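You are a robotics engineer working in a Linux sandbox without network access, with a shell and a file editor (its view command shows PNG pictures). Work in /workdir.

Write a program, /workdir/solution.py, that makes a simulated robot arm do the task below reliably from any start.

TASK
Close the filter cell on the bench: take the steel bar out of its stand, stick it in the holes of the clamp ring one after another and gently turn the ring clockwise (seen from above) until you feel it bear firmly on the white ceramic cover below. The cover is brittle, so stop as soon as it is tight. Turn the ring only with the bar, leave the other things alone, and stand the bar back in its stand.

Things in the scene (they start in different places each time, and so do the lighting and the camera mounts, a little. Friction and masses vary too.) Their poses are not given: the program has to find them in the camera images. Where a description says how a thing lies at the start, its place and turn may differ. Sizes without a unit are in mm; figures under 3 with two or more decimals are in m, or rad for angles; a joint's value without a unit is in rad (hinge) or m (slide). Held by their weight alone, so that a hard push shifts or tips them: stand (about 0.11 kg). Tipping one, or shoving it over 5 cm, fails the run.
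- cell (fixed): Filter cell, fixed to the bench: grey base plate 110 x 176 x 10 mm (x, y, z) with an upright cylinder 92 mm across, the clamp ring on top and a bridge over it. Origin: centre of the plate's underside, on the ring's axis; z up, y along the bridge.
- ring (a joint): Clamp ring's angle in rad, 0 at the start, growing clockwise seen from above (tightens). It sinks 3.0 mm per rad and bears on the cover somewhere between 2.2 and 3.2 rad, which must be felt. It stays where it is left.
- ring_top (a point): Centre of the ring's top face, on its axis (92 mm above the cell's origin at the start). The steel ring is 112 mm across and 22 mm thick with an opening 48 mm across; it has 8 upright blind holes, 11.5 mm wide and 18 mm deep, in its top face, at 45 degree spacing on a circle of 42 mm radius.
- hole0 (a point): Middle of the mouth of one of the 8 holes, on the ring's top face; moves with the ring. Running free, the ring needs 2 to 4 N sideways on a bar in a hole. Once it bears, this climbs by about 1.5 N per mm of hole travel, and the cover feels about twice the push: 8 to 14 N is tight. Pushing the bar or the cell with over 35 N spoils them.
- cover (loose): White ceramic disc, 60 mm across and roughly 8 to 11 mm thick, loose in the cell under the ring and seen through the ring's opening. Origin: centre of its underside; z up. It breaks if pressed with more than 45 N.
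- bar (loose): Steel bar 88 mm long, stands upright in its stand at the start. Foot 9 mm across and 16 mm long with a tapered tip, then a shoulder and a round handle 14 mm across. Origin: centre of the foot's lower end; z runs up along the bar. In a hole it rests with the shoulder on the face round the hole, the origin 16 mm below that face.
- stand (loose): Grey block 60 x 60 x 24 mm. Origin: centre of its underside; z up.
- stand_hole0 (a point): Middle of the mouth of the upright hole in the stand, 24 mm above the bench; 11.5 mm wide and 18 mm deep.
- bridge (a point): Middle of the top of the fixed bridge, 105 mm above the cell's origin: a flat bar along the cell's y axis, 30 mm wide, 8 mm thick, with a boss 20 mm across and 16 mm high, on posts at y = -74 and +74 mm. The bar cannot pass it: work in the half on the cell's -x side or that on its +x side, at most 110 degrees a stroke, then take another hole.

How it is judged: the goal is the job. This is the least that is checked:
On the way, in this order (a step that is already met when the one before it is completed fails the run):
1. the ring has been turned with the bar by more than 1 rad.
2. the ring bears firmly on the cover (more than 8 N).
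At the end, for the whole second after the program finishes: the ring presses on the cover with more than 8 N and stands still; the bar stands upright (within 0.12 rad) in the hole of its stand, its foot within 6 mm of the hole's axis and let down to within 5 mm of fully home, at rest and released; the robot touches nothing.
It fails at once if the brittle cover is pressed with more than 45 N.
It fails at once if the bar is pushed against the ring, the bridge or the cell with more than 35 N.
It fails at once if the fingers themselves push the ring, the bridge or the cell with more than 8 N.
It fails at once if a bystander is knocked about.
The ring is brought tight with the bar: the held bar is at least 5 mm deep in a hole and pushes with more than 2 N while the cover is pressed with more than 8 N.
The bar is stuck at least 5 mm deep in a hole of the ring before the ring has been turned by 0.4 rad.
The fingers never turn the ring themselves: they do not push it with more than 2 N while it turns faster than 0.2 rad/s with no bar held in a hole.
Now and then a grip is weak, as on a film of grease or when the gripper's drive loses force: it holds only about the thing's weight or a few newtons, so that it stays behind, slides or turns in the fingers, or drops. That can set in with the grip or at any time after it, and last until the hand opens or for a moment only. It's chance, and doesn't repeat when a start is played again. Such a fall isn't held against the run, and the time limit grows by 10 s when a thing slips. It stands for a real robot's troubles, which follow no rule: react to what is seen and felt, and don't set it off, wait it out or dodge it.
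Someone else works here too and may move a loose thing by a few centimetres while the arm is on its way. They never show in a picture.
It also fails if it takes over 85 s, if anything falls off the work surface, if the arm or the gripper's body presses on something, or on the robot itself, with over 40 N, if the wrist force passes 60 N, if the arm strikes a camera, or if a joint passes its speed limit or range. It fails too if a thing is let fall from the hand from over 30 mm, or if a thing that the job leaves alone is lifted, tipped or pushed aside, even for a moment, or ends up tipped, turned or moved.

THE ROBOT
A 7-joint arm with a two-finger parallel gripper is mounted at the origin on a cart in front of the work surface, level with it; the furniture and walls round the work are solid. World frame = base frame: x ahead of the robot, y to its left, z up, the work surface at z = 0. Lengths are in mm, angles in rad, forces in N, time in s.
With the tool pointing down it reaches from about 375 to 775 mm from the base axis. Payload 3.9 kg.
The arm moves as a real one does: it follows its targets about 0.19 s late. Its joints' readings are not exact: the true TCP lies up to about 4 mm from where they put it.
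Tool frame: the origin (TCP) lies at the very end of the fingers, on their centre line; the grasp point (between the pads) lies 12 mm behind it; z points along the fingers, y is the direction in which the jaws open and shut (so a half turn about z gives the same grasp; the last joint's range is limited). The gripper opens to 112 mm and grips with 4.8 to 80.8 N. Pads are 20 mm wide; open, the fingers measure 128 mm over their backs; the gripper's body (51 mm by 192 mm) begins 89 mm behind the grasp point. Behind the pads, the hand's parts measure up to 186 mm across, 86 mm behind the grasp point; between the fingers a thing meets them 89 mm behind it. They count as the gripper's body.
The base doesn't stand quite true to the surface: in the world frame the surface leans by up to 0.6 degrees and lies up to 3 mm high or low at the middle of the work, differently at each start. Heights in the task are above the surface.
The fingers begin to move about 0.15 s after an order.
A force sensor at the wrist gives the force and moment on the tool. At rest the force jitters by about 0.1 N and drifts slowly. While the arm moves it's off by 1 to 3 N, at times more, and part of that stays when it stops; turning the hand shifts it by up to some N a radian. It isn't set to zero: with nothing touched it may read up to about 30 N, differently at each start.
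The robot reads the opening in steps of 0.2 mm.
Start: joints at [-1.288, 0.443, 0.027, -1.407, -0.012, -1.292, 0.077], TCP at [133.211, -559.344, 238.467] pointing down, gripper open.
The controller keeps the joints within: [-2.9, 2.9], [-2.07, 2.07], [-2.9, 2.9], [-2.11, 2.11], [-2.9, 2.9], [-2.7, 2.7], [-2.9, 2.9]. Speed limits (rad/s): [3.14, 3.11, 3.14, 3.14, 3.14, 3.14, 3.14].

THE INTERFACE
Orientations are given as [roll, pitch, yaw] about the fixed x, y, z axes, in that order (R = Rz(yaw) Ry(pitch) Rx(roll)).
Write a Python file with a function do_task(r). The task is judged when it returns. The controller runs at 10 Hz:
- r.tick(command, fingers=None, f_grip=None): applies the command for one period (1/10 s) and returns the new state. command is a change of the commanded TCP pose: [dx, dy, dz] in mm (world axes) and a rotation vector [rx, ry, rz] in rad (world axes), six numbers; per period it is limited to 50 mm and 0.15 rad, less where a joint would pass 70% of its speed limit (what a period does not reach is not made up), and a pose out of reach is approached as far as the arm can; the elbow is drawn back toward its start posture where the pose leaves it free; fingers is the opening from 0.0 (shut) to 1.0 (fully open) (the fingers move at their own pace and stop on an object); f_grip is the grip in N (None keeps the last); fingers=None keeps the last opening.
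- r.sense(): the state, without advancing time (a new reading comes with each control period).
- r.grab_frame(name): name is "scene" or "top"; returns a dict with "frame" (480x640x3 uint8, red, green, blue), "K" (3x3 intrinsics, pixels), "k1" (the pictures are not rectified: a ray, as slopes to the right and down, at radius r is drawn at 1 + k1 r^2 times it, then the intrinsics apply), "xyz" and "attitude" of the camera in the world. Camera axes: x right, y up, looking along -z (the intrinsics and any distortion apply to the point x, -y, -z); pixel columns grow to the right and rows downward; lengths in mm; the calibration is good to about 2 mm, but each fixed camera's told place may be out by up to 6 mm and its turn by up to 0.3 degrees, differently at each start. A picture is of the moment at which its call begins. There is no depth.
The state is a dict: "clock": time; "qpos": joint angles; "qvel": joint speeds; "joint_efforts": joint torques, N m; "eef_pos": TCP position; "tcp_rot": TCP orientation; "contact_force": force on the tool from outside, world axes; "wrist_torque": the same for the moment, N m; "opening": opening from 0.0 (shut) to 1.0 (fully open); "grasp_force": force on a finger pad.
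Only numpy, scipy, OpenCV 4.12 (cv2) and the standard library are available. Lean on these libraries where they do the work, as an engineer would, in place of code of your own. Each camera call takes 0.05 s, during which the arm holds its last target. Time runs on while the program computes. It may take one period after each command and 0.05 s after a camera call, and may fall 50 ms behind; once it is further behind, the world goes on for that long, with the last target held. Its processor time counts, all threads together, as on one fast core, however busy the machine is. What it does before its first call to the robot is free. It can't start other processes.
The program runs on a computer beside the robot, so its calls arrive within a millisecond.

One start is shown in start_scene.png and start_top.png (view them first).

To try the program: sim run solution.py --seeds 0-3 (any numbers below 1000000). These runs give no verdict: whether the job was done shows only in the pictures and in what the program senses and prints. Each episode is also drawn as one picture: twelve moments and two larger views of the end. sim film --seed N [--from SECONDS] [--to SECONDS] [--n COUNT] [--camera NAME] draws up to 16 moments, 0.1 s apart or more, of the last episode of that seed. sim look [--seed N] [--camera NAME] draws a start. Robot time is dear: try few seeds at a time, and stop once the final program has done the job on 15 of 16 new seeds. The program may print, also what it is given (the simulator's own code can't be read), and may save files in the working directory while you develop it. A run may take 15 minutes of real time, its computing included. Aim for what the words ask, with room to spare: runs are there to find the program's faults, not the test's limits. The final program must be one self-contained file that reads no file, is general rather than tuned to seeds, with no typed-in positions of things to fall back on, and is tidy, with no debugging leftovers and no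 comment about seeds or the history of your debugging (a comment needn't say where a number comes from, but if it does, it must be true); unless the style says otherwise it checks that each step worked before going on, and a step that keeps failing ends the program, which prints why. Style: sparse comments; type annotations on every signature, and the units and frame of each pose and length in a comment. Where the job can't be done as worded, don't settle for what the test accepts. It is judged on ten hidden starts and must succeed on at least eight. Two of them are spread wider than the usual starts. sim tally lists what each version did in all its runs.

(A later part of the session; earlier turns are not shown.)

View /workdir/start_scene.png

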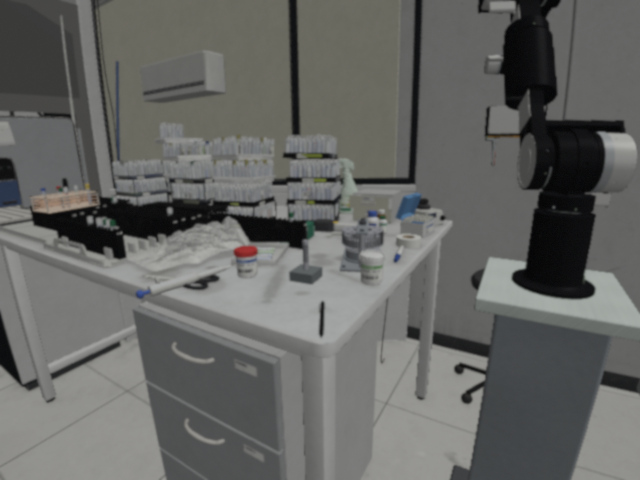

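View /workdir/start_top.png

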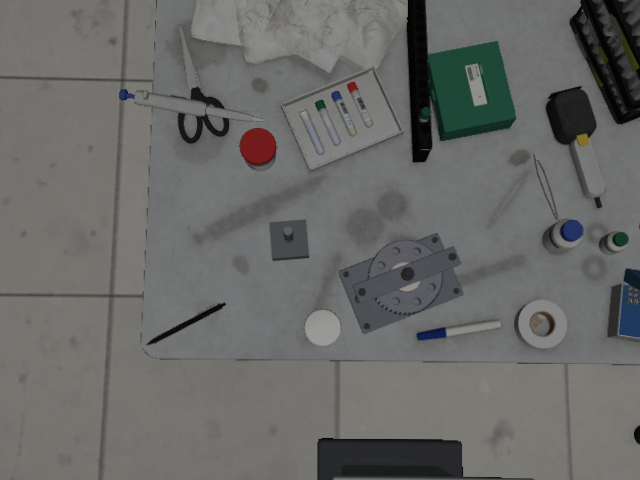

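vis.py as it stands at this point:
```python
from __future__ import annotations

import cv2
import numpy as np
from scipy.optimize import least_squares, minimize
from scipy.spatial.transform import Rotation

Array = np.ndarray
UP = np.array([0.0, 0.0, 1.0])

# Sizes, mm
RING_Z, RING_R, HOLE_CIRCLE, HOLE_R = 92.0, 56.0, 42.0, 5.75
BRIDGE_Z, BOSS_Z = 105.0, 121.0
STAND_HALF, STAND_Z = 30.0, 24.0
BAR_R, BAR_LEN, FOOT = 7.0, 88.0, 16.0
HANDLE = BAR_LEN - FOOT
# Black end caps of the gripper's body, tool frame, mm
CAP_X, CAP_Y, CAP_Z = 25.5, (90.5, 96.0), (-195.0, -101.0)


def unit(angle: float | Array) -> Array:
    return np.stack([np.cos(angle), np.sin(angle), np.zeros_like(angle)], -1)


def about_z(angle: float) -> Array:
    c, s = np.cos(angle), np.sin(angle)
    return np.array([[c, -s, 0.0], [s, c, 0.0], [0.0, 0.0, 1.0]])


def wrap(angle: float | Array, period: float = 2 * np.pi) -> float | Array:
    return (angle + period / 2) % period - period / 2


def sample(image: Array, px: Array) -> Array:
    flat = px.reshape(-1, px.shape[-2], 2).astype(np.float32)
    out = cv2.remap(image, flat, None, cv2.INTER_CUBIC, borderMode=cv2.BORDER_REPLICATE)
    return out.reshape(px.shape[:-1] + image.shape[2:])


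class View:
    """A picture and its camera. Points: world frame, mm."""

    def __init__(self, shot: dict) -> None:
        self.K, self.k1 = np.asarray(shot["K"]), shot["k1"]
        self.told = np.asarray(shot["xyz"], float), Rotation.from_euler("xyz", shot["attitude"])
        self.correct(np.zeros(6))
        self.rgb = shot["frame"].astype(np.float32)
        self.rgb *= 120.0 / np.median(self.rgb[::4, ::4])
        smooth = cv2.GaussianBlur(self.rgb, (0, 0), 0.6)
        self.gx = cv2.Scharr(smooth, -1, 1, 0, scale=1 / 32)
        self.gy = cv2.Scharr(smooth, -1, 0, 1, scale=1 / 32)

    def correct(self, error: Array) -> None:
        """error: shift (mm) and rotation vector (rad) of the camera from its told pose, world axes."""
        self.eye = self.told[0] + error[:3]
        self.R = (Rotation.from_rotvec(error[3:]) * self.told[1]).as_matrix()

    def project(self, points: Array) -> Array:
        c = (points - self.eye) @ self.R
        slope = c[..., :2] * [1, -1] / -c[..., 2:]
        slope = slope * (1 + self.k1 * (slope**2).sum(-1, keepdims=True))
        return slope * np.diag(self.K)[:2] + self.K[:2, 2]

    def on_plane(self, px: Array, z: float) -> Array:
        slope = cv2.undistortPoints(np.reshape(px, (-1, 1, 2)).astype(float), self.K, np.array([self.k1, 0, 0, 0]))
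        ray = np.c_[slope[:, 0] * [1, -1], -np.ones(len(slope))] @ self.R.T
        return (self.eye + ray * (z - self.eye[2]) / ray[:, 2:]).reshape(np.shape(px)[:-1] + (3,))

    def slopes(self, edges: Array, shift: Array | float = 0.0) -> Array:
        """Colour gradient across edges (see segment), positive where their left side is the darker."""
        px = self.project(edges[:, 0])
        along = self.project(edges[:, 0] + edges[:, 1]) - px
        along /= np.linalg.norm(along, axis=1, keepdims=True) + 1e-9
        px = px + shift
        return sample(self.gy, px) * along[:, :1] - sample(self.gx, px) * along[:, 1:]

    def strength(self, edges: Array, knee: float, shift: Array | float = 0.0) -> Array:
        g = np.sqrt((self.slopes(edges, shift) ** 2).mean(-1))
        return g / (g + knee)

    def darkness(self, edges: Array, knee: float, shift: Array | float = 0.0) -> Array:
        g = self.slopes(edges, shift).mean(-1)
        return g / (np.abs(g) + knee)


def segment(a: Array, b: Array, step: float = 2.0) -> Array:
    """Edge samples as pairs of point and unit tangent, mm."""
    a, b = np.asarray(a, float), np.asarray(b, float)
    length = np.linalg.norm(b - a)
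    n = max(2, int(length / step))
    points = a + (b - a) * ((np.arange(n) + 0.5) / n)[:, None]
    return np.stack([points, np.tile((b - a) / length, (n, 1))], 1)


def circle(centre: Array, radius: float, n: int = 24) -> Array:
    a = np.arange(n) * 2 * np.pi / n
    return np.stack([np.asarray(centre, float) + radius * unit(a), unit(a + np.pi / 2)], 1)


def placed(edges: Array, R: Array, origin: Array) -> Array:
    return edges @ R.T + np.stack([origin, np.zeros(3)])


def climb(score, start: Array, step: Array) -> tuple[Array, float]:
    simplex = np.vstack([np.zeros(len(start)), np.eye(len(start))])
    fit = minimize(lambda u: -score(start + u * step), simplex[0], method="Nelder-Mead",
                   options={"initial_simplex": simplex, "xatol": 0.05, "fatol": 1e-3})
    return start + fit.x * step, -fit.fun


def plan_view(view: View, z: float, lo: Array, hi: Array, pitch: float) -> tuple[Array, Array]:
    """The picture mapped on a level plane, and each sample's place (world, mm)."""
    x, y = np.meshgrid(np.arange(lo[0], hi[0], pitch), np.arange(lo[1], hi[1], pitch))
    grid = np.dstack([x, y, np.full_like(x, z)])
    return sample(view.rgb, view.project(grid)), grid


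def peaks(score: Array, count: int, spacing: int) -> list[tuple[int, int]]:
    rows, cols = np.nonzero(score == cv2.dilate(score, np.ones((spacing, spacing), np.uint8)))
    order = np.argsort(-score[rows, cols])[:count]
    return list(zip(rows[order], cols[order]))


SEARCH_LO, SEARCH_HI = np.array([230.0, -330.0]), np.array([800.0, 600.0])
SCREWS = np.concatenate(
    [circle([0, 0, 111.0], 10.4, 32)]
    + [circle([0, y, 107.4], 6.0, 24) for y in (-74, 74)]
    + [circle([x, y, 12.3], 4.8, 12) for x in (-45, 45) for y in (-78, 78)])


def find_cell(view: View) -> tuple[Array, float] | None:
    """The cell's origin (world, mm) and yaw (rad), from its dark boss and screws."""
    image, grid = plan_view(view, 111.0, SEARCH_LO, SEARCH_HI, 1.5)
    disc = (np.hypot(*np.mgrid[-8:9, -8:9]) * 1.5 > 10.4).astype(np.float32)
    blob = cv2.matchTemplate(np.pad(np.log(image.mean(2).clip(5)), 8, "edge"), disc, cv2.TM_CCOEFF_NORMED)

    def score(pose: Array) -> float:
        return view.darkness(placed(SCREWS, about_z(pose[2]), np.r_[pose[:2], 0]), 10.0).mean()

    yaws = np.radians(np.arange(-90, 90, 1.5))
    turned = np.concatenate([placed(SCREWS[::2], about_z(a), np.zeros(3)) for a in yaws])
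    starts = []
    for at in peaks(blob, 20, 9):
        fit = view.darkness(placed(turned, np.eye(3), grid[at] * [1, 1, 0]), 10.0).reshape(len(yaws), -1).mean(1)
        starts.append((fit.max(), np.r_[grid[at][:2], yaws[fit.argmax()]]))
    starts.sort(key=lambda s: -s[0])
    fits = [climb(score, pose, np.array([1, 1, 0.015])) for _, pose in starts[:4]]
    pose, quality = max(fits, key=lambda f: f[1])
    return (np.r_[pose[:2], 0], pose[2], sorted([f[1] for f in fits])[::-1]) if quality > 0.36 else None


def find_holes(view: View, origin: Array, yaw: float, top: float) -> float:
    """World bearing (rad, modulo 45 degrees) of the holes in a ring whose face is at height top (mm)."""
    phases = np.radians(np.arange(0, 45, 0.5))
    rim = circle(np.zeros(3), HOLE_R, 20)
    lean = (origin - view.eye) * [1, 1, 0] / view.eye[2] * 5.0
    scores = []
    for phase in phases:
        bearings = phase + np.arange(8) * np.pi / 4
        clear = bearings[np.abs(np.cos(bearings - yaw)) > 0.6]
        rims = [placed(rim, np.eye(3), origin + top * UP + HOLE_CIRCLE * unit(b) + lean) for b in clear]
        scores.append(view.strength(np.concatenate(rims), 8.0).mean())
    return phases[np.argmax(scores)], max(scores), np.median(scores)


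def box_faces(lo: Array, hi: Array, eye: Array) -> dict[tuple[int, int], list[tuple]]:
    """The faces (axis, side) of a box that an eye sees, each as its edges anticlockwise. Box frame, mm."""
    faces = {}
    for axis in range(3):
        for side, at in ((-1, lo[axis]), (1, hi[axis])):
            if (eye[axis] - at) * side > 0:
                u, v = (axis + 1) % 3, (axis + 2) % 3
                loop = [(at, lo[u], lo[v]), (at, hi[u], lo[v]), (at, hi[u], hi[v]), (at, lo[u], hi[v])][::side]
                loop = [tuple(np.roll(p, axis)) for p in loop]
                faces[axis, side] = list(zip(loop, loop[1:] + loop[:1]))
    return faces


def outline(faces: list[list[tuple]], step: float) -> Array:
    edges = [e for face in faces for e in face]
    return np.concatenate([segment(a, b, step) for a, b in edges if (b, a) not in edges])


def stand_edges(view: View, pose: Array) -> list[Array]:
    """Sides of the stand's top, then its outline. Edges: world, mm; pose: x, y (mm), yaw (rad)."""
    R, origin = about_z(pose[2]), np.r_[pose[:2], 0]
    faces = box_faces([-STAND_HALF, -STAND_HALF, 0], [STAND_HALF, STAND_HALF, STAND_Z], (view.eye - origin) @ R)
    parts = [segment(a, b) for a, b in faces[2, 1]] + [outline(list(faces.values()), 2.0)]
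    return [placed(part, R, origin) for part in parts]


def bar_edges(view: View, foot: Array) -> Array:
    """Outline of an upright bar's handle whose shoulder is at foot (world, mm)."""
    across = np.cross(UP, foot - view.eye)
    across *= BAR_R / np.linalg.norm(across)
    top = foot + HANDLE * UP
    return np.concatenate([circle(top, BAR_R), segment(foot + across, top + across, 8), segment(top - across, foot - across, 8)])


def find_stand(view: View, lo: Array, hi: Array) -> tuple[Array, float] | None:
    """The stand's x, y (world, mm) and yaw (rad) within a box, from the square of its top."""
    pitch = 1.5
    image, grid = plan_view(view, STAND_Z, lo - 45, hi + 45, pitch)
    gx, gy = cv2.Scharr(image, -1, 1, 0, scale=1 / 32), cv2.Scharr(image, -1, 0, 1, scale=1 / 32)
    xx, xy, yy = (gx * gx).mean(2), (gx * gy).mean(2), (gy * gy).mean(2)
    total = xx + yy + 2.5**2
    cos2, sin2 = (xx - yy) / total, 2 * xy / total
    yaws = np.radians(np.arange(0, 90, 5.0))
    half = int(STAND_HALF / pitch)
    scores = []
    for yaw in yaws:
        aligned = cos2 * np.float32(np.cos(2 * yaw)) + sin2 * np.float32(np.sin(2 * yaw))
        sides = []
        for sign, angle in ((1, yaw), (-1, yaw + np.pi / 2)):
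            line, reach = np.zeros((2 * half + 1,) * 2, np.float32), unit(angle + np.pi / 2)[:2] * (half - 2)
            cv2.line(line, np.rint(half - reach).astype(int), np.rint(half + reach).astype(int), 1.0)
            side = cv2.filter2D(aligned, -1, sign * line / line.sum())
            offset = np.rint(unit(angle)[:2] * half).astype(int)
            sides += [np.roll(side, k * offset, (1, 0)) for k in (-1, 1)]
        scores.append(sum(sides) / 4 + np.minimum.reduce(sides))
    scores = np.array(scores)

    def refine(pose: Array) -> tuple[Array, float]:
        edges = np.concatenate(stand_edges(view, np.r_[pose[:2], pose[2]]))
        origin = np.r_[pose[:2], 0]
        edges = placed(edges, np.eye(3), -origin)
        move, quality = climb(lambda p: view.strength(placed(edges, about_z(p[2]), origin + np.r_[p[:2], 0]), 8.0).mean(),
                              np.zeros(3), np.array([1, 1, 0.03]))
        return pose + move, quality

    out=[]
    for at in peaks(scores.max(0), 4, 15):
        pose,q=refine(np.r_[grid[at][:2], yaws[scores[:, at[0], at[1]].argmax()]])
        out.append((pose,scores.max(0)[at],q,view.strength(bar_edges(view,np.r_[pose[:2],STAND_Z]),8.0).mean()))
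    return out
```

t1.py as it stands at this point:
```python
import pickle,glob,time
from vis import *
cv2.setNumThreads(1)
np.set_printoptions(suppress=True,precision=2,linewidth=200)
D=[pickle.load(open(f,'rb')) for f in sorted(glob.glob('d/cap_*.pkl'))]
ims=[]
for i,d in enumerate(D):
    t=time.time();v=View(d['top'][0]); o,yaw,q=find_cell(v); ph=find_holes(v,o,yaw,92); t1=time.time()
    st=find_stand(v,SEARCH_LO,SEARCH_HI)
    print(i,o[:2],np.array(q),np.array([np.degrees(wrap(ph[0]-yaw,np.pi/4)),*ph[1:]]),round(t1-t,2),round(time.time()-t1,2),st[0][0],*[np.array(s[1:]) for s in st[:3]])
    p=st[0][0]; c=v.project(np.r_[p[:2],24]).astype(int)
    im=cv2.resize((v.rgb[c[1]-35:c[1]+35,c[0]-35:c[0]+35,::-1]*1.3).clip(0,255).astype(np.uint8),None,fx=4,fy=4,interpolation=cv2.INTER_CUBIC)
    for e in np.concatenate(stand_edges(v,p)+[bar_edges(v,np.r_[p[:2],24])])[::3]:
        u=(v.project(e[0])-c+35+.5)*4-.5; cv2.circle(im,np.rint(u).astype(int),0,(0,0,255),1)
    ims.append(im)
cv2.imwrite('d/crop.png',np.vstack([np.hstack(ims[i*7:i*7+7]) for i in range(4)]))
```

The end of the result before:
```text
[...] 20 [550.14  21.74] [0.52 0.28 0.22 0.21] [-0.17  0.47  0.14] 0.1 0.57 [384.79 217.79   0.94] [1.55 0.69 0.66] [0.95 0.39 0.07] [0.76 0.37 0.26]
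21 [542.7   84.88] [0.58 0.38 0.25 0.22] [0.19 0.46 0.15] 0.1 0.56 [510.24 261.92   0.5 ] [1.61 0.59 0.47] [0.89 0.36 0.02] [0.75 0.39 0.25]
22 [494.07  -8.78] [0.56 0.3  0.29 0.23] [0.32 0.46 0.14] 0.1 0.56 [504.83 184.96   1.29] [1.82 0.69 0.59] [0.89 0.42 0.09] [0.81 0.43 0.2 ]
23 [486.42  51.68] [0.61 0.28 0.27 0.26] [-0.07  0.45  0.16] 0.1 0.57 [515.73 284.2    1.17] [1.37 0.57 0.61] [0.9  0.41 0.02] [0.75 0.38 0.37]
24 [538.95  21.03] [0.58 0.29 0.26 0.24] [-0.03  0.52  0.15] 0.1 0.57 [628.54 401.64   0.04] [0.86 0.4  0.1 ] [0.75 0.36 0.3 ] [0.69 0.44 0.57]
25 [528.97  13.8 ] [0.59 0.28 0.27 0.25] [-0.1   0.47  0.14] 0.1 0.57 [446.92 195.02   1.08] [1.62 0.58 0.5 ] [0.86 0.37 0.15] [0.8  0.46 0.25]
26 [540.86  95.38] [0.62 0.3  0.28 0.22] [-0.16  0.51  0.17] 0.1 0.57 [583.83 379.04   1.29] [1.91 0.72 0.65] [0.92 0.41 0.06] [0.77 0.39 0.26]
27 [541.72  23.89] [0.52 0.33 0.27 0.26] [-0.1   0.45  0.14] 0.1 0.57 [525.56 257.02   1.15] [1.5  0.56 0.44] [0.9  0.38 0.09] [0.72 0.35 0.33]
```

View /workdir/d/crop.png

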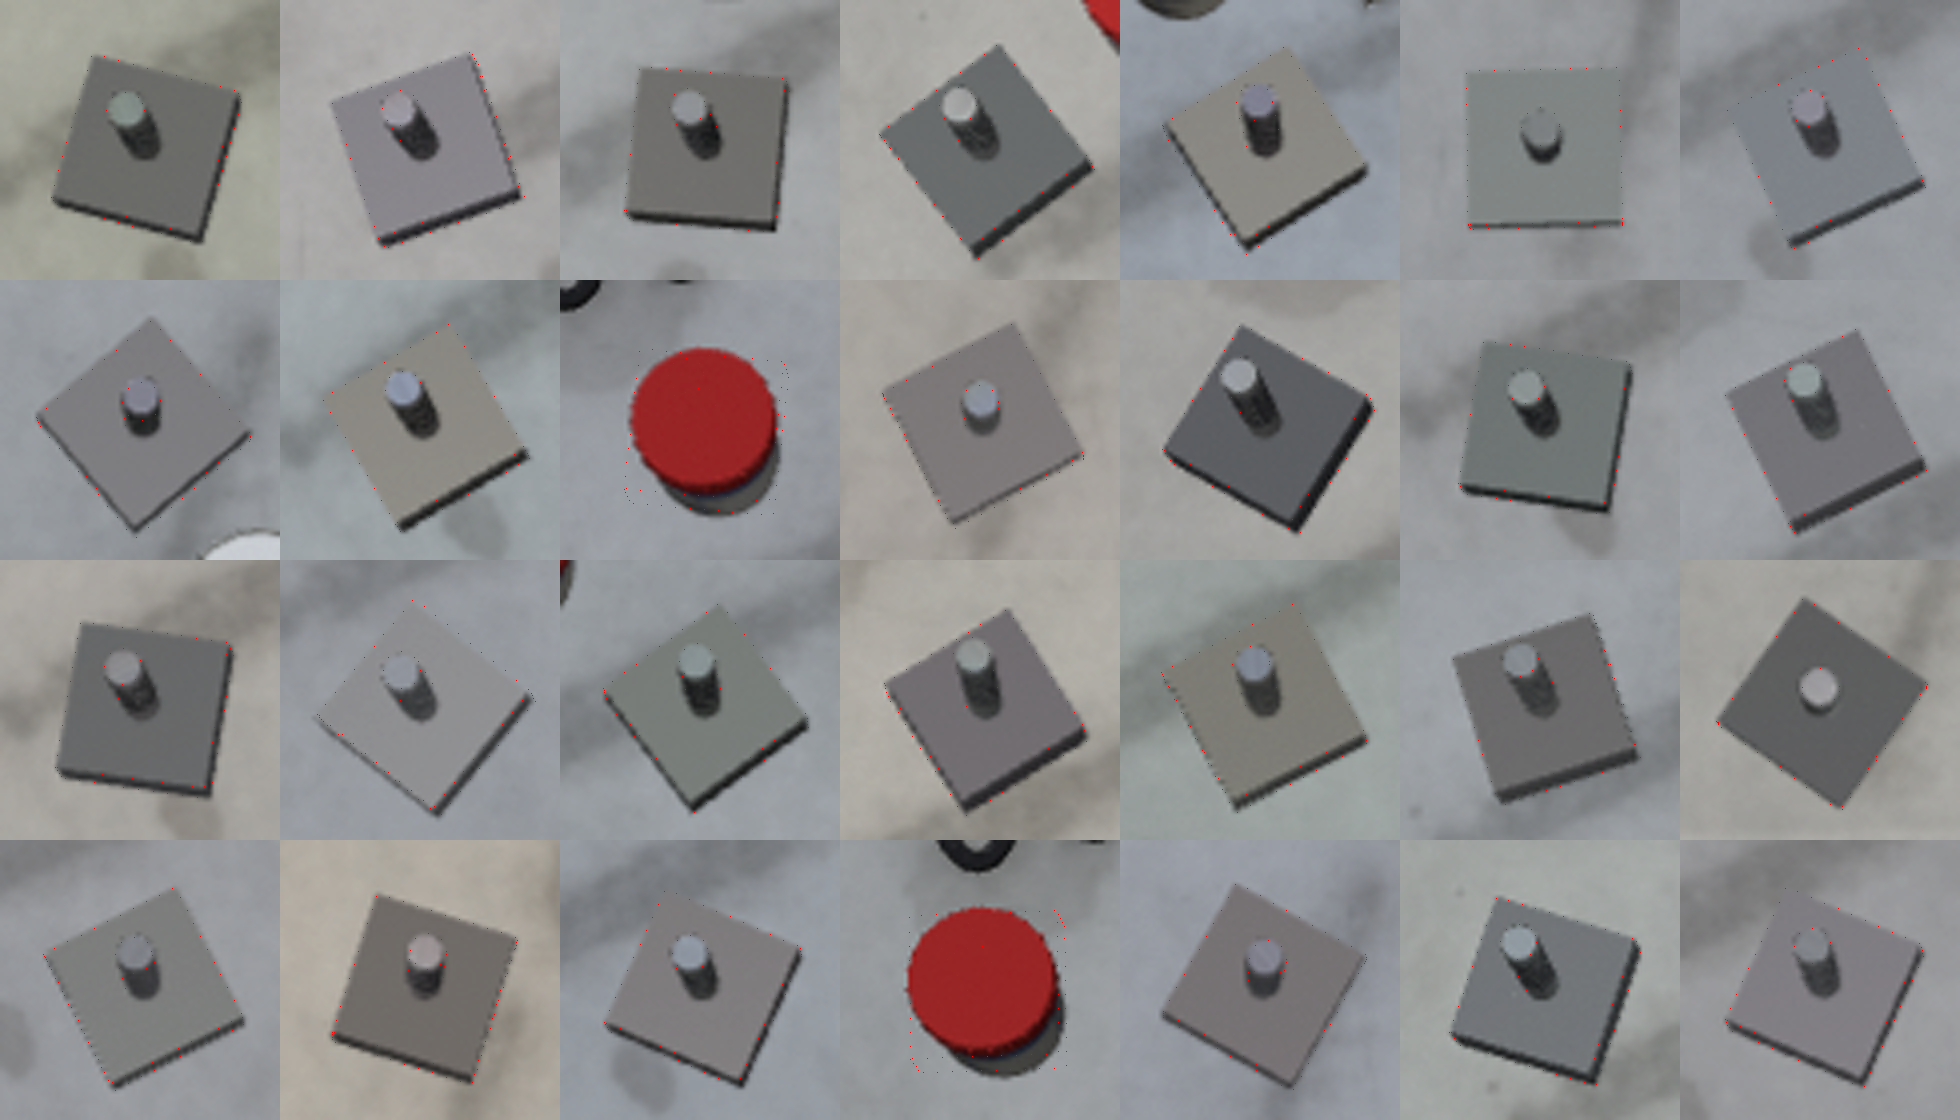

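```bash
cd /workdir; python3 - <<'E'
s=open('vis.py').read()
s=s[:s.index('def stand_edges')]
s=s.replace("return (np.r_[pose[:2], 0], pose[2], sorted([f[1] for f in fits])[::-1]) if quality > 0.36 else None","return (np.r_[pose[:2], 0], pose[2]) if quality > 0.4 else None")
s=s.replace("return phases[np.argmax(scores)], max(scores), np.median(scores)","return phases[np.argmax(scores)]")
s+='''def stand_edges(view: View, pose: Array) -> Array:
    """Edges (world, mm) of the stand's top and outline. pose: x, y (world, mm), yaw (rad)."""
    R, origin = about_z(pose[2]), np.r_[pose[:2], 0]
    faces = box_faces([-STAND_HALF, -STAND_HALF, 0], [STAND_HALF, STAND_HALF, STAND_Z], (view.eye - origin) @ R)
    return placed(np.concatenate([outline([faces[2, 1]], 2.0), outline(list(faces.values()), 2.0)]), R, origin)


def bar_edges(view: View, shoulder: Array) -> Array:
    """Outline (world, mm) of the handle of a bar standing upright on its shoulder."""
    across = np.cross(UP, shoulder - view.eye)
    across *= BAR_R / np.linalg.norm(across)
    top = shoulder + HANDLE * UP
    base = circle(shoulder, BAR_R)
    base = base[(base[:, 0] - shoulder) @ (view.eye - shoulder) > 0]
    return np.concatenate([circle(top, BAR_R), base, segment(shoulder + across, top + across, 8),
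                           segment(top - across, shoulder - across, 8)])


def square_scores(image: Array, yaws: Array, half: int) -> Array:
    """For each yaw (rad) and pixel: how like a plain square, 2 * half pixels wide, with a mark in its middle."""
    gx, gy = cv2.Scharr(image, -1, 1, 0, scale=1 / 32), cv2.Scharr(image, -1, 0, 1, scale=1 / 32)
    xx, xy, yy = (gx * gx).mean(2), (gx * gy).mean(2), (gy * gy).mean(2)
    cos2, sin2 = (xx - yy) / (xx + yy + 4), 2 * xy / (xx + yy + 4)
    busy = (xx + yy) / (xx + yy + 9)
    radius = np.hypot(*np.mgrid[-half:half + 1, -half:half + 1]) / half
    middle, around = radius < 0.3, (radius > 0.5) & (radius < 0.87)
    plain = cv2.filter2D(busy, -1, 0.5 * middle / middle.sum() - around / around.sum())
    scores = []
    for yaw in yaws:
        aligned = cos2 * float(np.cos(2 * yaw)) + sin2 * float(np.sin(2 * yaw))
        kernel = np.zeros((3 * half + 1,) * 2, np.float32)
        for k in range(4):
            out, along = unit(yaw + k * np.pi / 2)[:2] * half, unit(yaw + (k + 1) * np.pi / 2)[:2] * (half - 2)
            ends = np.rint(len(kernel) // 2 + np.array([out - along, out + along])).astype(int)
            cv2.line(kernel, ends[0], ends[1], (-1.0) ** k)
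        scores.append(cv2.filter2D(aligned, -1, kernel / np.abs(kernel).sum()) + plain)
    return np.array(scores)


def find_stand(view: View, lo: Array, hi: Array) -> tuple[Array, float] | None:
    """The stand's x, y (world, mm) and yaw (rad), looked for between the corners lo and hi."""
    image, grid = plan_view(view, STAND_Z, lo - 45, hi + 45, 1.5)
    yaws = np.radians(np.arange(0, 90, 5.0))
    scores = square_scores(image, yaws, 20)
    best = scores.max(0)
    out=[]
    for at in peaks(best, 3, 15):
        start = np.r_[grid[at][:2], yaws[scores[:, at[0], at[1]].argmax()]]
        edges = placed(stand_edges(view, start), np.eye(3), -np.r_[start[:2], 0])
        pose, q = climb(lambda p: view.strength(placed(edges, about_z(p[2] - start[2]), np.r_[p[:2], 0]), 8.0).mean(),
                        start, np.array([1, 1, 0.03]))
        out.append((pose,best[at],q,view.strength(bar_edges(view,np.r_[pose[:2],STAND_Z]),8.0).mean()))
    return out


def cap_edges(view: View, tcp: Array, R: Array, side: int, dims=None) -> Array:
    """Outline (world, mm) of one black end cap of the gripper's body at the given tool pose."""
    cx,cy,cz=(CAP_X,CAP_Y,CAP_Z) if dims is None else (dims[0],dims[1:3],dims[3:5])
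    y = sorted(side * np.array(cy))
    faces = box_faces([-cx, y[0], cz[0]], [cx, y[1], cz[1]], (view.eye - tcp) @ R)
    faces.pop((1, -side), None)
    return placed(outline(list(faces.values()), 1.0), R, tcp)
'''
open('vis.py','w').write(s)
s=open('t1.py').read()
s=s.replace("o,yaw,q=","o,yaw=").replace("np.array(q),np.array([np.degrees(wrap(ph[0]-yaw,np.pi/4)),*ph[1:]]),","").replace("stand_edges(v,p)+[bar","[stand_edges(v,p),bar")
open('t1.py','w').write(s)
E
python3 t1.py
cat > t3.py <<'E'
import pickle
from vis import *
np.set_printoptions(suppress=True,precision=2,linewidth=200)
log,S=pickle.load(open('d/ex1.pkl','rb'))
S=S[1:]
V=[View(s['top']) for s in S]; T=[(s['s']['eef_pos'],Rotation.from_euler('xyz',s['s']['tcp_rot']).as_matrix()) for s in S]
sh=np.stack(np.meshgrid(np.arange(-14,14,.5),np.arange(-14,14,.5)),-1).reshape(-1,1,2)
def look(d):
  for v,(p,R) in zip(V,T):
    for side in(-1,1):
        e=cap_edges(v,p,R,side,d); sc=v.darkness(e,20.,sh).mean(1)
        print(p,side,sh[sc.argmax(),0],round(sc.max(),2))
look(None)
def sc(x):
    t=0
    for v,(p,R) in zip(V,T):
        v.correct(x[:6]*[1,1,1,.001,.001,.001])
        for side in(-1,1): t+=v.darkness(cap_edges(v,p,R,side,x[6:]),20.).mean()
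    return t
best=None
for z in(-185,-195,-205):
    x=np.r_[np.zeros(6),25.5,90.5,96,z,-101]
    g=[(sc(x+np.r_[a,b,np.zeros(9)]),a,b) for a in range(-10,11,2) for b in range(-10,11,2)];_,a,b=max(g); x[:2]=a,b
    for _ in range(3): x,q=climb(sc,x,np.ones(11)*1.5)
    print(x,q)
    if best is None or q>best[0]: best=q,x
sc(best[1]);look(best[1][6:])
E
python3 t3.py
```

```text
0 [526.74   8.75] 0.12 0.34 [530.35 330.02   1.29] [1.13 0.64 0.6 ] [0.64 0.42 0.29] [0.61 0.44 0.23]
1 [536.   -58.84] 0.11 0.31 [540.25 365.1    0.33] [1.16 0.63 0.58] [0.62 0.4  0.32] [0.56 0.46 0.16]
2 [ 551.89 -110.74] 0.11 0.32 [547.74 304.39   1.45] [1.24 0.61 0.63] [0.64 0.46 0.27] [0.6  0.47 0.28]
3 [563.19  11.4 ] 0.11 0.31 [570.97 388.49   0.67] [1.2  0.73 0.66] [0.63 0.39 0.32] [0.54 0.51 0.24]
4 [478.06 133.47] 0.11 0.33 [576.02 243.13   0.57] [1.07 0.53 0.59] [0.6  0.41 0.27] [0.53 0.43 0.33]
5 [520.68 148.04] 0.11 0.32 [400.88 215.67   0.01] [1.22 0.45 0.47] [0.62 0.4  0.27] [0.54 0.29 0.18]
6 [541.24  73.76] 0.11 0.34 [525.   293.78   0.46] [0.94 0.45 0.55] [0.63 0.39 0.31] [0.54 0.4  0.3 ]
7 [548.87  10.51] 0.11 0.32 [456.55 205.92   0.67] [1.2  0.55 0.55] [0.62 0.38 0.29] [0.53 0.44 0.26]
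8 [534.1   43.35] 0.11 0.31 [526.05 326.32   0.45] [1.01 0.4  0.54] [0.63 0.42 0.33] [0.55 0.44 0.31]
9 [581.09 -22.28] 0.11 0.31 [423.64 252.93   0.68] [0.9  0.37 0.58] [0.65 0.42 0.29] [0.53 0.44 0.32]
10 [516.62  17.99] 0.11 0.32 [422.63 201.81   0.46] [1.24 0.56 0.51] [0.62 0.39 0.29] [0.53 0.41 0.27]
11 [501.54   9.48] 0.12 0.34 [591.04 395.91   1.07] [1.19 0.74 0.66] [0.57 0.42 0.28] [0.57 0.48 0.28]
12 [523.03 109.29] 0.13 0.32 [519.31 333.52   1.45] [1.15 0.58 0.62] [0.65 0.42 0.3 ] [0.55 0.44 0.32]
13 [539.2   41.91] 0.11 0.31 [622.5  320.57   0.45] [1.19 0.65 0.6 ] [0.62 0.39 0.31] [0.54 0.57 0.04]
14 [464.38  74.34] 0.11 0.31 [521.89 337.83   1.43] [1.2  0.65 0.6 ] [0.63 0.4  0.29] [0.56 0.35 0.39]
15 [556.52 -17.57] 0.11 0.31 [483.01 325.8    0.9 ] [1.11 0.49 0.54] [0.6  0.39 0.28] [0.5  0.42 0.07]
16 [493.33  56.87] 0.11 0.34 [562.56 251.53   0.65] [1.07 0.55 0.62] [0.65 0.43 0.29] [0.55 0.44 0.32]
17 [538.36  46.85] 0.11 0.33 [620.54 301.01   0.63] [1.15 0.71 0.58] [0.62 0.42 0.32] [0.52 0.46 0.24]
18 [507.45  57.21] 0.11 0.31 [544.89 271.03   0.47] [0.99 0.49 0.56] [0.62 0.39 0.28] [0.52 0.41 0.32]
19 [506.98 168.13] 0.11 0.31 [584.79 351.91   0.3 ] [1.13 0.68 0.56] [0.65 0.4  0.3 ] [0.55 0.42 0.27]
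20 [550.14  21.74] 0.11 0.31 [384.79 217.79   0.94] [1.28 0.69 0.59] [0.66 0.35 0.28] [0.57 0.34 0.29]
21 [542.7   84.88] 0.11 0.31 [510.24 261.92   0.5 ] [1.19 0.59 0.52] [0.65 0.42 0.31] [0.63 0.41 0.02]
22 [494.07  -8.78] 0.11 0.32 [504.83 184.96   1.29] [1.26 0.69 0.59] [0.61 0.39 0.3 ] [0.57 0.44 0.26]
23 [486.42  51.68] 0.12 0.34 [515.73 284.13   1.17] [1.04 0.57 0.63] [0.6  0.39 0.29] [0.54 0.42 0.32]
24 [538.95  21.03] 0.12 0.35 [570.49 308.44   0.42] [0.85 0.44 0.62] [0.54 0.41 0.27] [0.53 0.45 0.29]
25 [528.97  13.8 ] 0.12 0.36 [446.93 195.02   1.08] [1.23 0.58 0.53] [0.61 0.4  0.29] [0.55 0.42 0.28]
26 [540.86  95.38] 0.11 0.33 [583.83 379.04   1.29] [1.19 0.72 0.66] [0.66 0.44 0.3 ] [0.57 0.45 0.31]
27 [541.72  23.89] 0.11 0.34 [524.78 255.58   1.15] [1.05 0.54 0.51] [0.55 0.36 0.29] [0.52 0.47 0.22]
[479.78  48.65 200.52] -1 [ 1.5 -3.5] 0.16
[479.78  48.65 200.52] 1 [ 5. -4.] 0.63
[480.24  49.68 200.62] -1 [ 1.5 -4. ] 0.15
[480.24  49.68 200.62] 1 [ 5. -4.] 0.63
[480.27 199.17 170.73] -1 [-1. -9.] 0.23
[480.27 199.17 170.73] 1 [ 3.  -6.5] 0.68
[480.17 199.7  170.61] -1 [ -6.  -10.5] 0.24
[480.17 199.7  170.61] 1 [ 3.5 -6.5] 0.68
[419.71 330.11 170.49] -1 [-2.5 -7. ] 0.39
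[419.71 330.11 170.49] 1 [ 1.5 -6. ] 0.63
[480.29 199.8  170.99] -1 [1. 2.] 0.66
[480.29 199.8  170.99] 1 [2.5 2. ] 0.66
[480.21 199.87 170.83] -1 [1. 2.] 0.66
[480.21 199.87 170.83] 1 [2.5 2. ] 0.66
[479.7  100.36 170.12] -1 [11.  -5.5] 0.49
[479.7  100.36 170.12] 1 [ 6. -2.] 0.16
[   2.32    2.78    2.61   -0.06   -0.28   -0.14   19.49   92.64   98.5  -194.92 -110.89] 4.7912904978279185
[  -4.65    0.99    3.17   -0.21   -0.03    9.62   24.99   90.61   96.2  -210.75 -109.73] 7.2938988550364305
[  -3.74    4.72    2.32   -3.71    0.73    9.29   24.99   90.52   96.11 -210.12 -109.9 ] 7.254595786172374
[479.78  48.65 200.52] -1 [-0.5  0.5] 0.15
[479.78  48.65 200.52] 1 [0. 0.] 0.63
[480.24  49.68 200.62] -1 [-0.5  0. ] 0.14
[480.24  49.68 200.62] 1 [0. 0.] 0.63
[480.27 199.17 170.73] -1 [-3.5 -6.5] 0.24
[480.27 199.17 170.73] 1 [0. 0.] 0.68
[480.17 199.7  170.61] -1 [-8.  -6.5] 0.24
[480.17 199.7  170.61] 1 [0. 0.] 0.69
[419.71 330.11 170.49] -1 [-2.5 -1. ] 0.39
[419.71 330.11 170.49] 1 [-0.5  0. ] 0.64
[480.29 199.8  170.99] -1 [0.5 0. ] 0.66
[480.29 199.8  170.99] 1 [0.5 1. ] 0.66
[480.21 199.87 170.83] -1 [0.5 0. ] 0.66
[480.21 199.87 170.83] 1 [0.5 1. ] 0.65
[479.7  100.36 170.12] -1 [-0.5 -0.5] 0.58
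[479.7  100.36 170.12] 1 [-5.  1.] 0.17
```

```bash
cd /workdir; python3 - <<'E'
s=open('vis.py').read()
s=s.replace("CAP_X, CAP_Y, CAP_Z = 25.5, (90.5, 96.0), (-195.0, -101.0)","CAP_X, CAP_Y, CAP_Z = 25.0, (90.5, 96.1), (-210.5, -110.0)")
a=s.index('def stand_edges'); b=s.index('def square_scores'); c=s.index('def find_stand')
s=s[:a]+'''def stand_edges(view: View, pose: Array) -> tuple[Array, Array]:
    """Far edges of the stand's top, and the outline of its dark sides (world, mm). pose: x, y (world, mm), yaw (rad)."""
    R, origin = about_z(pose[2]), np.r_[pose[:2], 0]
    faces = box_faces([-STAND_HALF, -STAND_HALF, 0], [STAND_HALF, STAND_HALF, STAND_Z], (view.eye - origin) @ R)
    top = faces.pop((2, 1))
    shared = [(b, a) for face in faces.values() for a, b in face]
    far = outline([[e for e in top if e not in shared]], 2.0)
    return placed(far, R, origin), placed(outline(list(faces.values()), 2.0), R, origin)


def bar_edges(view: View, shoulder: Array) -> Array:
    """Outline (world, mm) of the dark flank of a bar that stands upright with its shoulder at the given point."""
    ahead = np.arctan2(*(shoulder - view.eye)[1::-1])
    right, top = BAR_R * unit(ahead - np.pi / 2), shoulder + HANDLE * UP
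    near = placed(circle(np.zeros(3), BAR_R)[6:19], about_z(ahead), np.zeros(3))
    return np.concatenate([placed(near, np.eye(3), shoulder), placed(near * [[1], [-1]], np.eye(3), top),
                           segment(shoulder + right, top + right, 8), segment(top - right, shoulder - right, 8)])


'''+s[b:c]+'''def find_stand(view: View, lo: Array, hi: Array) -> tuple[Array, bool] | None:
    """The stand's x, y (world, mm) and yaw (rad), looked for between two corners, and whether the bar is in it."""
    image, grid = plan_view(view, STAND_Z, lo - 45, hi + 45, 1.5)
    yaws = np.radians(np.arange(0, 90, 5.0))
    scores = square_scores(image, yaws, 20)
    at = np.unravel_index(scores.argmax(), scores.shape)
    if scores[at] < 0.68:
        return None
    start = np.r_[grid[at[1:]][:2], yaws[at[0]]]
    origin = np.r_[start[:2], 0]
    far, sides = (placed(e, np.eye(3), -origin) for e in stand_edges(view, start))

    def score(pose: Array) -> float:
        R, centre = about_z(pose[2] - start[2]), np.r_[pose[:2], 0]
        return np.r_[view.strength(placed(far, R, centre), 5.0), view.darkness(placed(sides, R, centre), 8.0)].mean()

    trials = [start + [x, y, 0] for x in np.arange(-4.5, 5, 1.5) for y in np.arange(-4.5, 5, 1.5)]
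    pose, q = climb(score, max(trials, key=score), np.array([0.7, 0.7, 0.03]))
    bar = bar_edges(view, np.r_[pose[:2], STAND_Z])
    off, flank = climb(lambda p: view.darkness(placed(bar, np.eye(3), np.r_[p, 0]), 8.0).mean(), np.zeros(2), np.ones(2))
    return pose, (flank, q, scores[at], *off)


def cap_edges(view: View, tcp: Array, R: Array, side: int) -> Array:
    """Outline (world, mm) of one black end cap of the gripper's body at the given tool pose (world, mm)."""
    y = sorted(side * np.array(CAP_Y))
    faces = box_faces([-CAP_X, y[0], CAP_Z[0]], [CAP_X, y[1], CAP_Z[1]], (view.eye - tcp) @ R)
    faces.pop((1, -side), None)
    return placed(outline(list(faces.values()), 1.0), R, tcp)


def find_caps(view: View, tcp: Array, R: Array) -> list[tuple[Array, Array]]:
    """For each end cap in plain view: a point of it by the arm's readings (world, mm) and the pixel it shows at."""
    shifts = np.stack(np.meshgrid(*[np.arange(-16, 16.1, 1.0)] * 2), -1).reshape(-1, 1, 2)
    found = []
    for side in (-1, 1):
        edges = cap_edges(view, tcp, R, side)
        px = view.project(edges[:, 0])
        weight = np.linalg.norm(view.project(edges[:, 0] + edges[:, 1]) - px, axis=1)
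        weight /= weight.sum()
        start = shifts[(view.darkness(edges, 20.0, shifts) @ weight).argmax(), 0]
        shift, quality = climb(lambda s: view.darkness(edges, 20.0, s) @ weight, start, np.full(2, 0.5))
        print('   cap',side,shift.round(2),round(quality,2))
        if quality > 0.56:
            point = weight @ edges[:, 0]
            found.append((point, view.project(point) + shift))
    return found


def camera_error(view: View, sightings: list[tuple[Array, Array]]) -> Array:
    """The likeliest camera error (see View.correct), given points (world, mm) and the pixels they showed at."""
    points, pixels = map(np.array, zip(*sightings))
    spread = np.array([3.5, 3.5, 3.5, 0.003, 0.003, 0.005])

    def misfit(u: Array) -> Array:
        view.correct(u * spread)
        return np.r_[(view.project(points) - pixels).ravel() / 0.35, u]

    return least_squares(misfit, np.zeros(6)).x * spread
'''
open('vis.py','w').write(s)
s=open('t1.py').read()
s=s.replace("st[0][0],*[np.array(s[1:]) for s in st[:3]]","st[0],np.array(st[1])").replace("st[0][0]","st[0]").replace("[stand_edges(v,p),bar","[*stand_edges(v,p),bar")
open('t1.py','w').write(s)
E
python3 t1.py; python3 - <<'E'
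import pickle
from vis import *
log,S=pickle.load(open('d/ex1.pkl','rb'))
for s in S[1:]: find_caps(View(s['top']),s['s']['eef_pos'],Rotation.from_euler('xyz',s['s']['tcp_rot']).as_matrix())
E
```

```text
0 [526.74   8.75] 0.16 0.34 [530.47 330.04   1.29] [ 0.56  0.69  1.13 -0.51 -0.65]
1 [536.   -58.84] 0.12 0.33 [539.94 366.31   0.33] [ 0.64  0.59  1.16 -0.66 -0.47]
2 [ 551.89 -110.74] 0.12 0.34 [547.78 304.42   1.45] [ 0.58  0.67  1.24 -0.87 -1.06]
3 [563.19  11.4 ] 0.11 0.31 [571.05 388.37   0.67] [ 0.56  0.55  1.2  -0.07 -0.39]
4 [478.06 133.47] 0.11 0.31 [576.22 243.14   0.57] [ 0.63  0.61  1.07 -0.08 -0.57]
5 [520.68 148.04] 0.1 0.3 [400.94 215.65   0.01] [ 0.54  0.54  1.22 -0.92 -0.25]
6 [541.24  73.76] 0.11 0.3 [525.05 293.79   0.46] [0.6  0.57 0.94 0.   0.  ]
7 [548.87  10.51] 0.11 0.31 [457.56 204.84   0.67] [ 0.58  0.56  1.2  -0.59  0.35]
8 [534.1   43.35] 0.11 0.3 [523.31 324.82   0.44] [ 0.65  0.61  1.01 -0.16 -0.14]
9 [581.09 -22.28] 0.11 0.31 [424.51 252.     0.68] [0.61 0.38 0.9  0.23 0.3 ]
10 [516.62  17.99] 0.11 0.32 [424.42 201.71   0.46] [ 0.46  0.43  1.24 -1.13 -0.35]
11 [501.54   9.48] 0.11 0.32 [591.36 395.97   1.06] [ 0.57  0.75  1.19 -0.78 -0.05]
12 [523.03 109.29] 0.11 0.3 [519.32 333.56   1.45] [ 0.58  0.66  1.15 -1.06 -0.49]
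13 [539.2   41.91] 0.11 0.3 [622.52 320.57   0.45] [ 0.55  0.73  1.19 -0.35 -0.37]
14 [464.38  74.34] 0.11 0.31 [521.97 337.91   1.43] [ 0.53  0.69  1.2  -0.73 -0.41]
15 [556.52 -17.57] 0.11 0.3 [484.11 325.09   0.9 ] [ 0.6   0.52  1.11 -0.27 -0.51]
16 [493.33  56.87] 0.11 0.29 [562.49 251.46   0.65] [ 0.62  0.63  1.07 -0.63  0.56]
17 [538.36  46.85] 0.11 0.32 [621.8  299.76   0.62] [ 0.58  0.66  1.15 -1.35  0.18]
18 [507.45  57.21] 0.11 0.3 [545.39 270.27   0.47] [ 0.58  0.42  0.99 -0.21 -0.3 ]
19 [506.98 168.13] 0.11 0.3 [584.56 352.86   0.29] [ 0.53  0.52  1.13 -0.37 -0.96]
20 [550.14  21.74] 0.1 0.3 [387.2  217.87   0.94] [ 0.15  0.36  1.28 -3.49  0.97]
21 [542.7   84.88] 0.1 0.3 [510.56 261.38   0.51] [0.56 0.49 1.19 0.21 0.04]
22 [494.07  -8.78] 0.11 0.31 [505.11 185.73   1.28] [ 0.47  0.54  1.26 -0.98 -0.35]
23 [486.42  51.68] 0.11 0.31 [515.79 284.26   1.18] [ 0.6   0.65  1.04 -0.76 -0.31]
24 [538.95  21.03] 0.11 0.3 [570.53 308.45   0.42] [ 0.64  0.56  0.85  0.22 -0.24]
25 [528.97  13.8 ] 0.11 0.31 [447.74 196.25   1.08] [ 0.51  0.51  1.23 -0.71 -0.13]
26 [540.86  95.38] 0.11 0.31 [583.89 379.01   1.29] [ 0.61  0.75  1.19 -0.93 -0.36]
27 [541.72  23.89] 0.11 0.3 [525.63 257.08   1.15] [ 0.58  0.64  1.05 -0.41 -0.17]
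   cap -1 [ 1.24 -2.32] 0.18
   cap 1 [ 1.63 -1.38] 0.65
   cap -1 [ 1.   -2.67] 0.16
   cap 1 [ 1.64 -1.37] 0.65
   cap -1 [-1.82 -9.29] 0.1
   cap 1 [ 3.14 -3.01] 0.68
   cap -1 [ -6.63 -10.06] 0.1
   cap 1 [ 3.22 -3.05] 0.68
   cap -1 [-0.75 -5.94] 0.18
   cap 1 [ 2.14 -3.48] 0.65
   cap -1 [ 2.18 -4.38] 0.66
   cap 1 [ 1.58 -2.66] 0.66
   cap -1 [ 2.18 -4.33] 0.66
   cap 1 [ 1.6  -2.62] 0.65
   cap -1 [ 1.56 -3.04] 0.58
   cap 1 [-3.01 -0.26] 0.16
```

```bash
cd /workdir; python3 - <<'E'
s=open('vis.py').read()
a=s.index('def stand_edges'); b=s.index('def square_scores'); c=s.index('def find_stand'); d=s.index('def cap_edges')
s=s[:a]+'''def coverage(view: View, corners: Array, px: Array) -> Array:
    """How much of each pixel the convex hull of some points (world, mm) covers."""
    hull = view.project(corners)
    hull = hull[cv2.convexHull(hull.astype(np.float32), returnPoints=False)[:, 0]]
    along = np.roll(hull, -1, 0) - hull
    inward = along[:, ::-1] * [-1, 1] / np.linalg.norm(along, axis=1, keepdims=True)
    inside = expit((px @ inward.T - (hull * inward).sum(1)) / 0.35)
    return (inside.sum(1) - 3).clip(0) if len(hull) == 4 else inside.min(1)


def stand_layers(view: View, pose: Array, loaded: bool, px: Array) -> list[Array]:
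    """Pixel coverage of the stand's faces and its bar or hole. pose: x, y (world, mm), yaw (rad)."""
    R, origin = about_z(pose[2]), np.r_[pose[:2], 0]
    faces = box_faces([-STAND_HALF, -STAND_HALF, 0], [STAND_HALF, STAND_HALF, STAND_Z], (view.eye - origin) @ R)
    layers = [coverage(view, np.array(face)[:, 0] @ R.T + origin, px) for face in faces.values()]
    mouth = circle(origin + STAND_Z * UP, BAR_R if loaded else HOLE_R, 16)[:, 0]
    if loaded:
        return layers + [coverage(view, np.r_[mouth, mouth + HANDLE * UP], px), coverage(view, mouth + HANDLE * UP, px)]
    hole = coverage(view, mouth, px)
    return layers + [hole, hole * coverage(view, mouth - HOLE_DEPTH * UP, px)]


def fit_stand(view: View, start: Array, loaded: bool) -> tuple[Array, float]:
    """Refines the stand's x, y (world, mm) and yaw (rad) by painting it in its best colours; also the misfit."""
    centre = np.rint(view.project(np.r_[start[:2], STAND_Z])).astype(int)
    px = np.stack(np.meshgrid(*[np.arange(-36, 37)] * 2), -1).reshape(-1, 2) + centre
    local = (view.on_plane(px, STAND_Z / 2) - np.r_[start[:2], 0]) @ about_z(start[2])
    px = px[(np.abs(local[:, :2]).max(1) < STAND_HALF + 9) & (px >= 0).all(1) & (px < view.rgb.shape[1::-1]).all(1)]
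    seen = view.rgb[px[:, 1], px[:, 0]]

    def misfit(pose: Array) -> Array:
        paint = np.column_stack([np.ones(len(px)), px - centre] + stand_layers(view, pose, loaded, px))
        return (paint @ np.linalg.lstsq(paint, seen, rcond=None)[0] - seen).ravel()

    fit = least_squares(misfit, start, x_scale=[1, 1, 0.03], loss="soft_l1", f_scale=8.0, ftol=1e-3)
    return fit.x, fit.cost / len(px)


'''+s[b:c]+'''def find_stand(view: View, lo: Array, hi: Array) -> tuple[Array, bool] | None:
    """The stand's x, y (world, mm) and yaw (rad), looked for between two corners, and whether the bar is in it."""
    image, grid = plan_view(view, STAND_Z, lo - 45, hi + 45, 1.5)
    yaws = np.radians(np.arange(0, 90, 5.0))
    scores = square_scores(image, yaws, 20)
    at = np.unravel_index(scores.argmax(), scores.shape)
    if scores[at] < 0.68:
        return None
    start = np.r_[grid[at[1:]][:2], yaws[at[0]]]
    (full, full_misfit), (empty, empty_misfit) = (fit_stand(view, start, loaded) for loaded in (True, False))
    print('   stand',round(scores[at],2),round(full_misfit,1),round(empty_misfit,1),(empty-full).round(2))
    return (full, True) if full_misfit < empty_misfit else (empty, False)


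'''+s[d:]
s=s.replace("from scipy.spatial","from scipy.special import expit\nfrom scipy.spatial").replace("HANDLE = ","HOLE_DEPTH = 18.0\nHANDLE = ")
open('vis.py','w').write(s)
s=open('t1.py').read()
s=s[:s.index("    p=st[0]")]
open('t1.py','w').write(s)
E
OMP_NUM_THREADS=1 python3 t1.py | paste - -
```

```text
   stand 1.13 37.5 56.4 [-0.02  0.05  0.  ]	0 [526.74   8.75] 0.12 0.4 [530.34 329.95   1.29] True
   stand 1.16 35.5 64.6 [ 0.04 -0.04 -0.  ]	1 [536.   -58.84] 0.11 0.34 [540.11 365.98   0.33] True
   stand 1.24 41.4 65.8 [0.03 0.09 0.  ]	2 [ 551.89 -110.74] 0.11 0.36 [547.69 304.03   1.46] True
   stand 1.2 36.7 69.3 [-0.03  0.06  0.  ]	3 [563.19  11.4 ] 0.1 0.37 [570.93 388.31   0.67] True
   stand 1.07 33.3 64.1 [-0.05  0.09  0.  ]	4 [478.06 133.47] 0.11 0.35 [576.24 243.17   0.56] True
   stand 1.22 19.2 31.3 [-0.06 -0.36 -0.  ]	5 [520.68 148.04] 0.1 0.36 [400.75 215.64   0.01] True
   stand 0.94 31.0 49.0 [-0.04 -0.02  0.  ]	6 [541.24  73.76] 0.13 0.36 [525.28 293.81   0.46] True
   stand 1.2 23.2 32.1 [-0.18  0.    0.  ]	7 [548.87  10.51] 0.1 0.35 [457.3  204.99   0.67] True
   stand 1.01 29.4 58.3 [-0.09  0.06  0.  ]	8 [534.1   43.35] 0.11 0.36 [523.37 324.86   0.44] True
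   stand 0.9 13.7 27.1 [-0.26  0.09 -0.  ]	9 [581.09 -22.28] 0.1 0.36 [424.64 252.07   0.67] True
   stand 1.24 22.5 31.7 [-0.23  0.22 -0.  ]	10 [516.62  17.99] 0.1 0.35 [424.03 201.7    0.46] True
   stand 1.19 20.2 60.8 [ 0.04 -0.03 -0.  ]	11 [501.54   9.48] 0.11 0.35 [591.07 396.15   1.07] True
   stand 1.15 36.9 58.5 [ 0.05  0.01 -0.  ]	12 [523.03 109.29] 0.1 0.35 [519.28 333.39   1.45] True
   stand 1.19 22.0 48.8 [-0.06  0.12  0.  ]	13 [539.2   41.91] 0.11 0.36 [622.38 320.41   0.45] True
   stand 1.2 39.4 59.7 [ 0.06  0.01 -0.  ]	14 [464.38  74.34] 0.11 0.38 [521.91 337.66   1.43] True
   stand 1.11 11.4 28.5 [-0.1   0.09  0.  ]	15 [556.52 -17.57] 0.1 0.34 [484.03 325.19   0.9 ] True
   stand 1.07 33.2 60.9 [-0.03 -0.06 -0.  ]	16 [493.33  56.87] 0.11 0.36 [562.36 251.71   0.65] True
   stand 1.15 39.3 70.7 [ 0.04  0.05 -0.  ]	17 [538.36  46.85] 0.1 0.36 [620.92 300.35   0.63] True
   stand 0.99 30.7 47.8 [-0.13  0.3   0.  ]	18 [507.45  57.21] 0.11 0.36 [545.4  270.49   0.46] True
   stand 1.13 33.7 55.5 [ 0.05  0.01 -0.  ]	19 [506.98 168.13] 0.11 0.39 [584.62 352.02   0.3 ] True
   stand 1.28 17.0 35.9 [ 0.24 -0.06  0.  ]	20 [550.14  21.74] 0.11 0.38 [385.29 217.77   0.95] True
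   stand 1.19 13.4 20.9 [-0.17  0.18  0.  ]	21 [542.7   84.88] 0.11 0.37 [510.42 261.46   0.49] True
   stand 1.26 36.6 50.3 [-0.01 -0.17  0.  ]	22 [494.07  -8.78] 0.11 0.38 [504.92 185.34   1.29] True
   stand 1.04 31.5 49.2 [-0.05 -0.02 -0.  ]	23 [486.42  51.68] 0.11 0.37 [515.73 284.19   1.18] True
   stand 0.85 39.5 85.7 [-0.04  0.13  0.  ]	24 [538.95  21.03] 0.11 0.35 [570.76 308.41   0.42] True
   stand 1.23 18.5 25.9 [-0.2  -0.17  0.  ]	25 [528.97  13.8 ] 0.11 0.36 [447.24 195.79   1.08] True
   stand 1.19 35.1 68.3 [0.05 0.04 0.  ]	26 [540.86  95.38] 0.11 0.4 [583.76 378.98   1.29] True
   stand 1.05 20.4 36.1 [-0.02  0.01  0.  ]	27 [541.72  23.89] 0.11 0.38 [525.67 257.01   1.15] True
```

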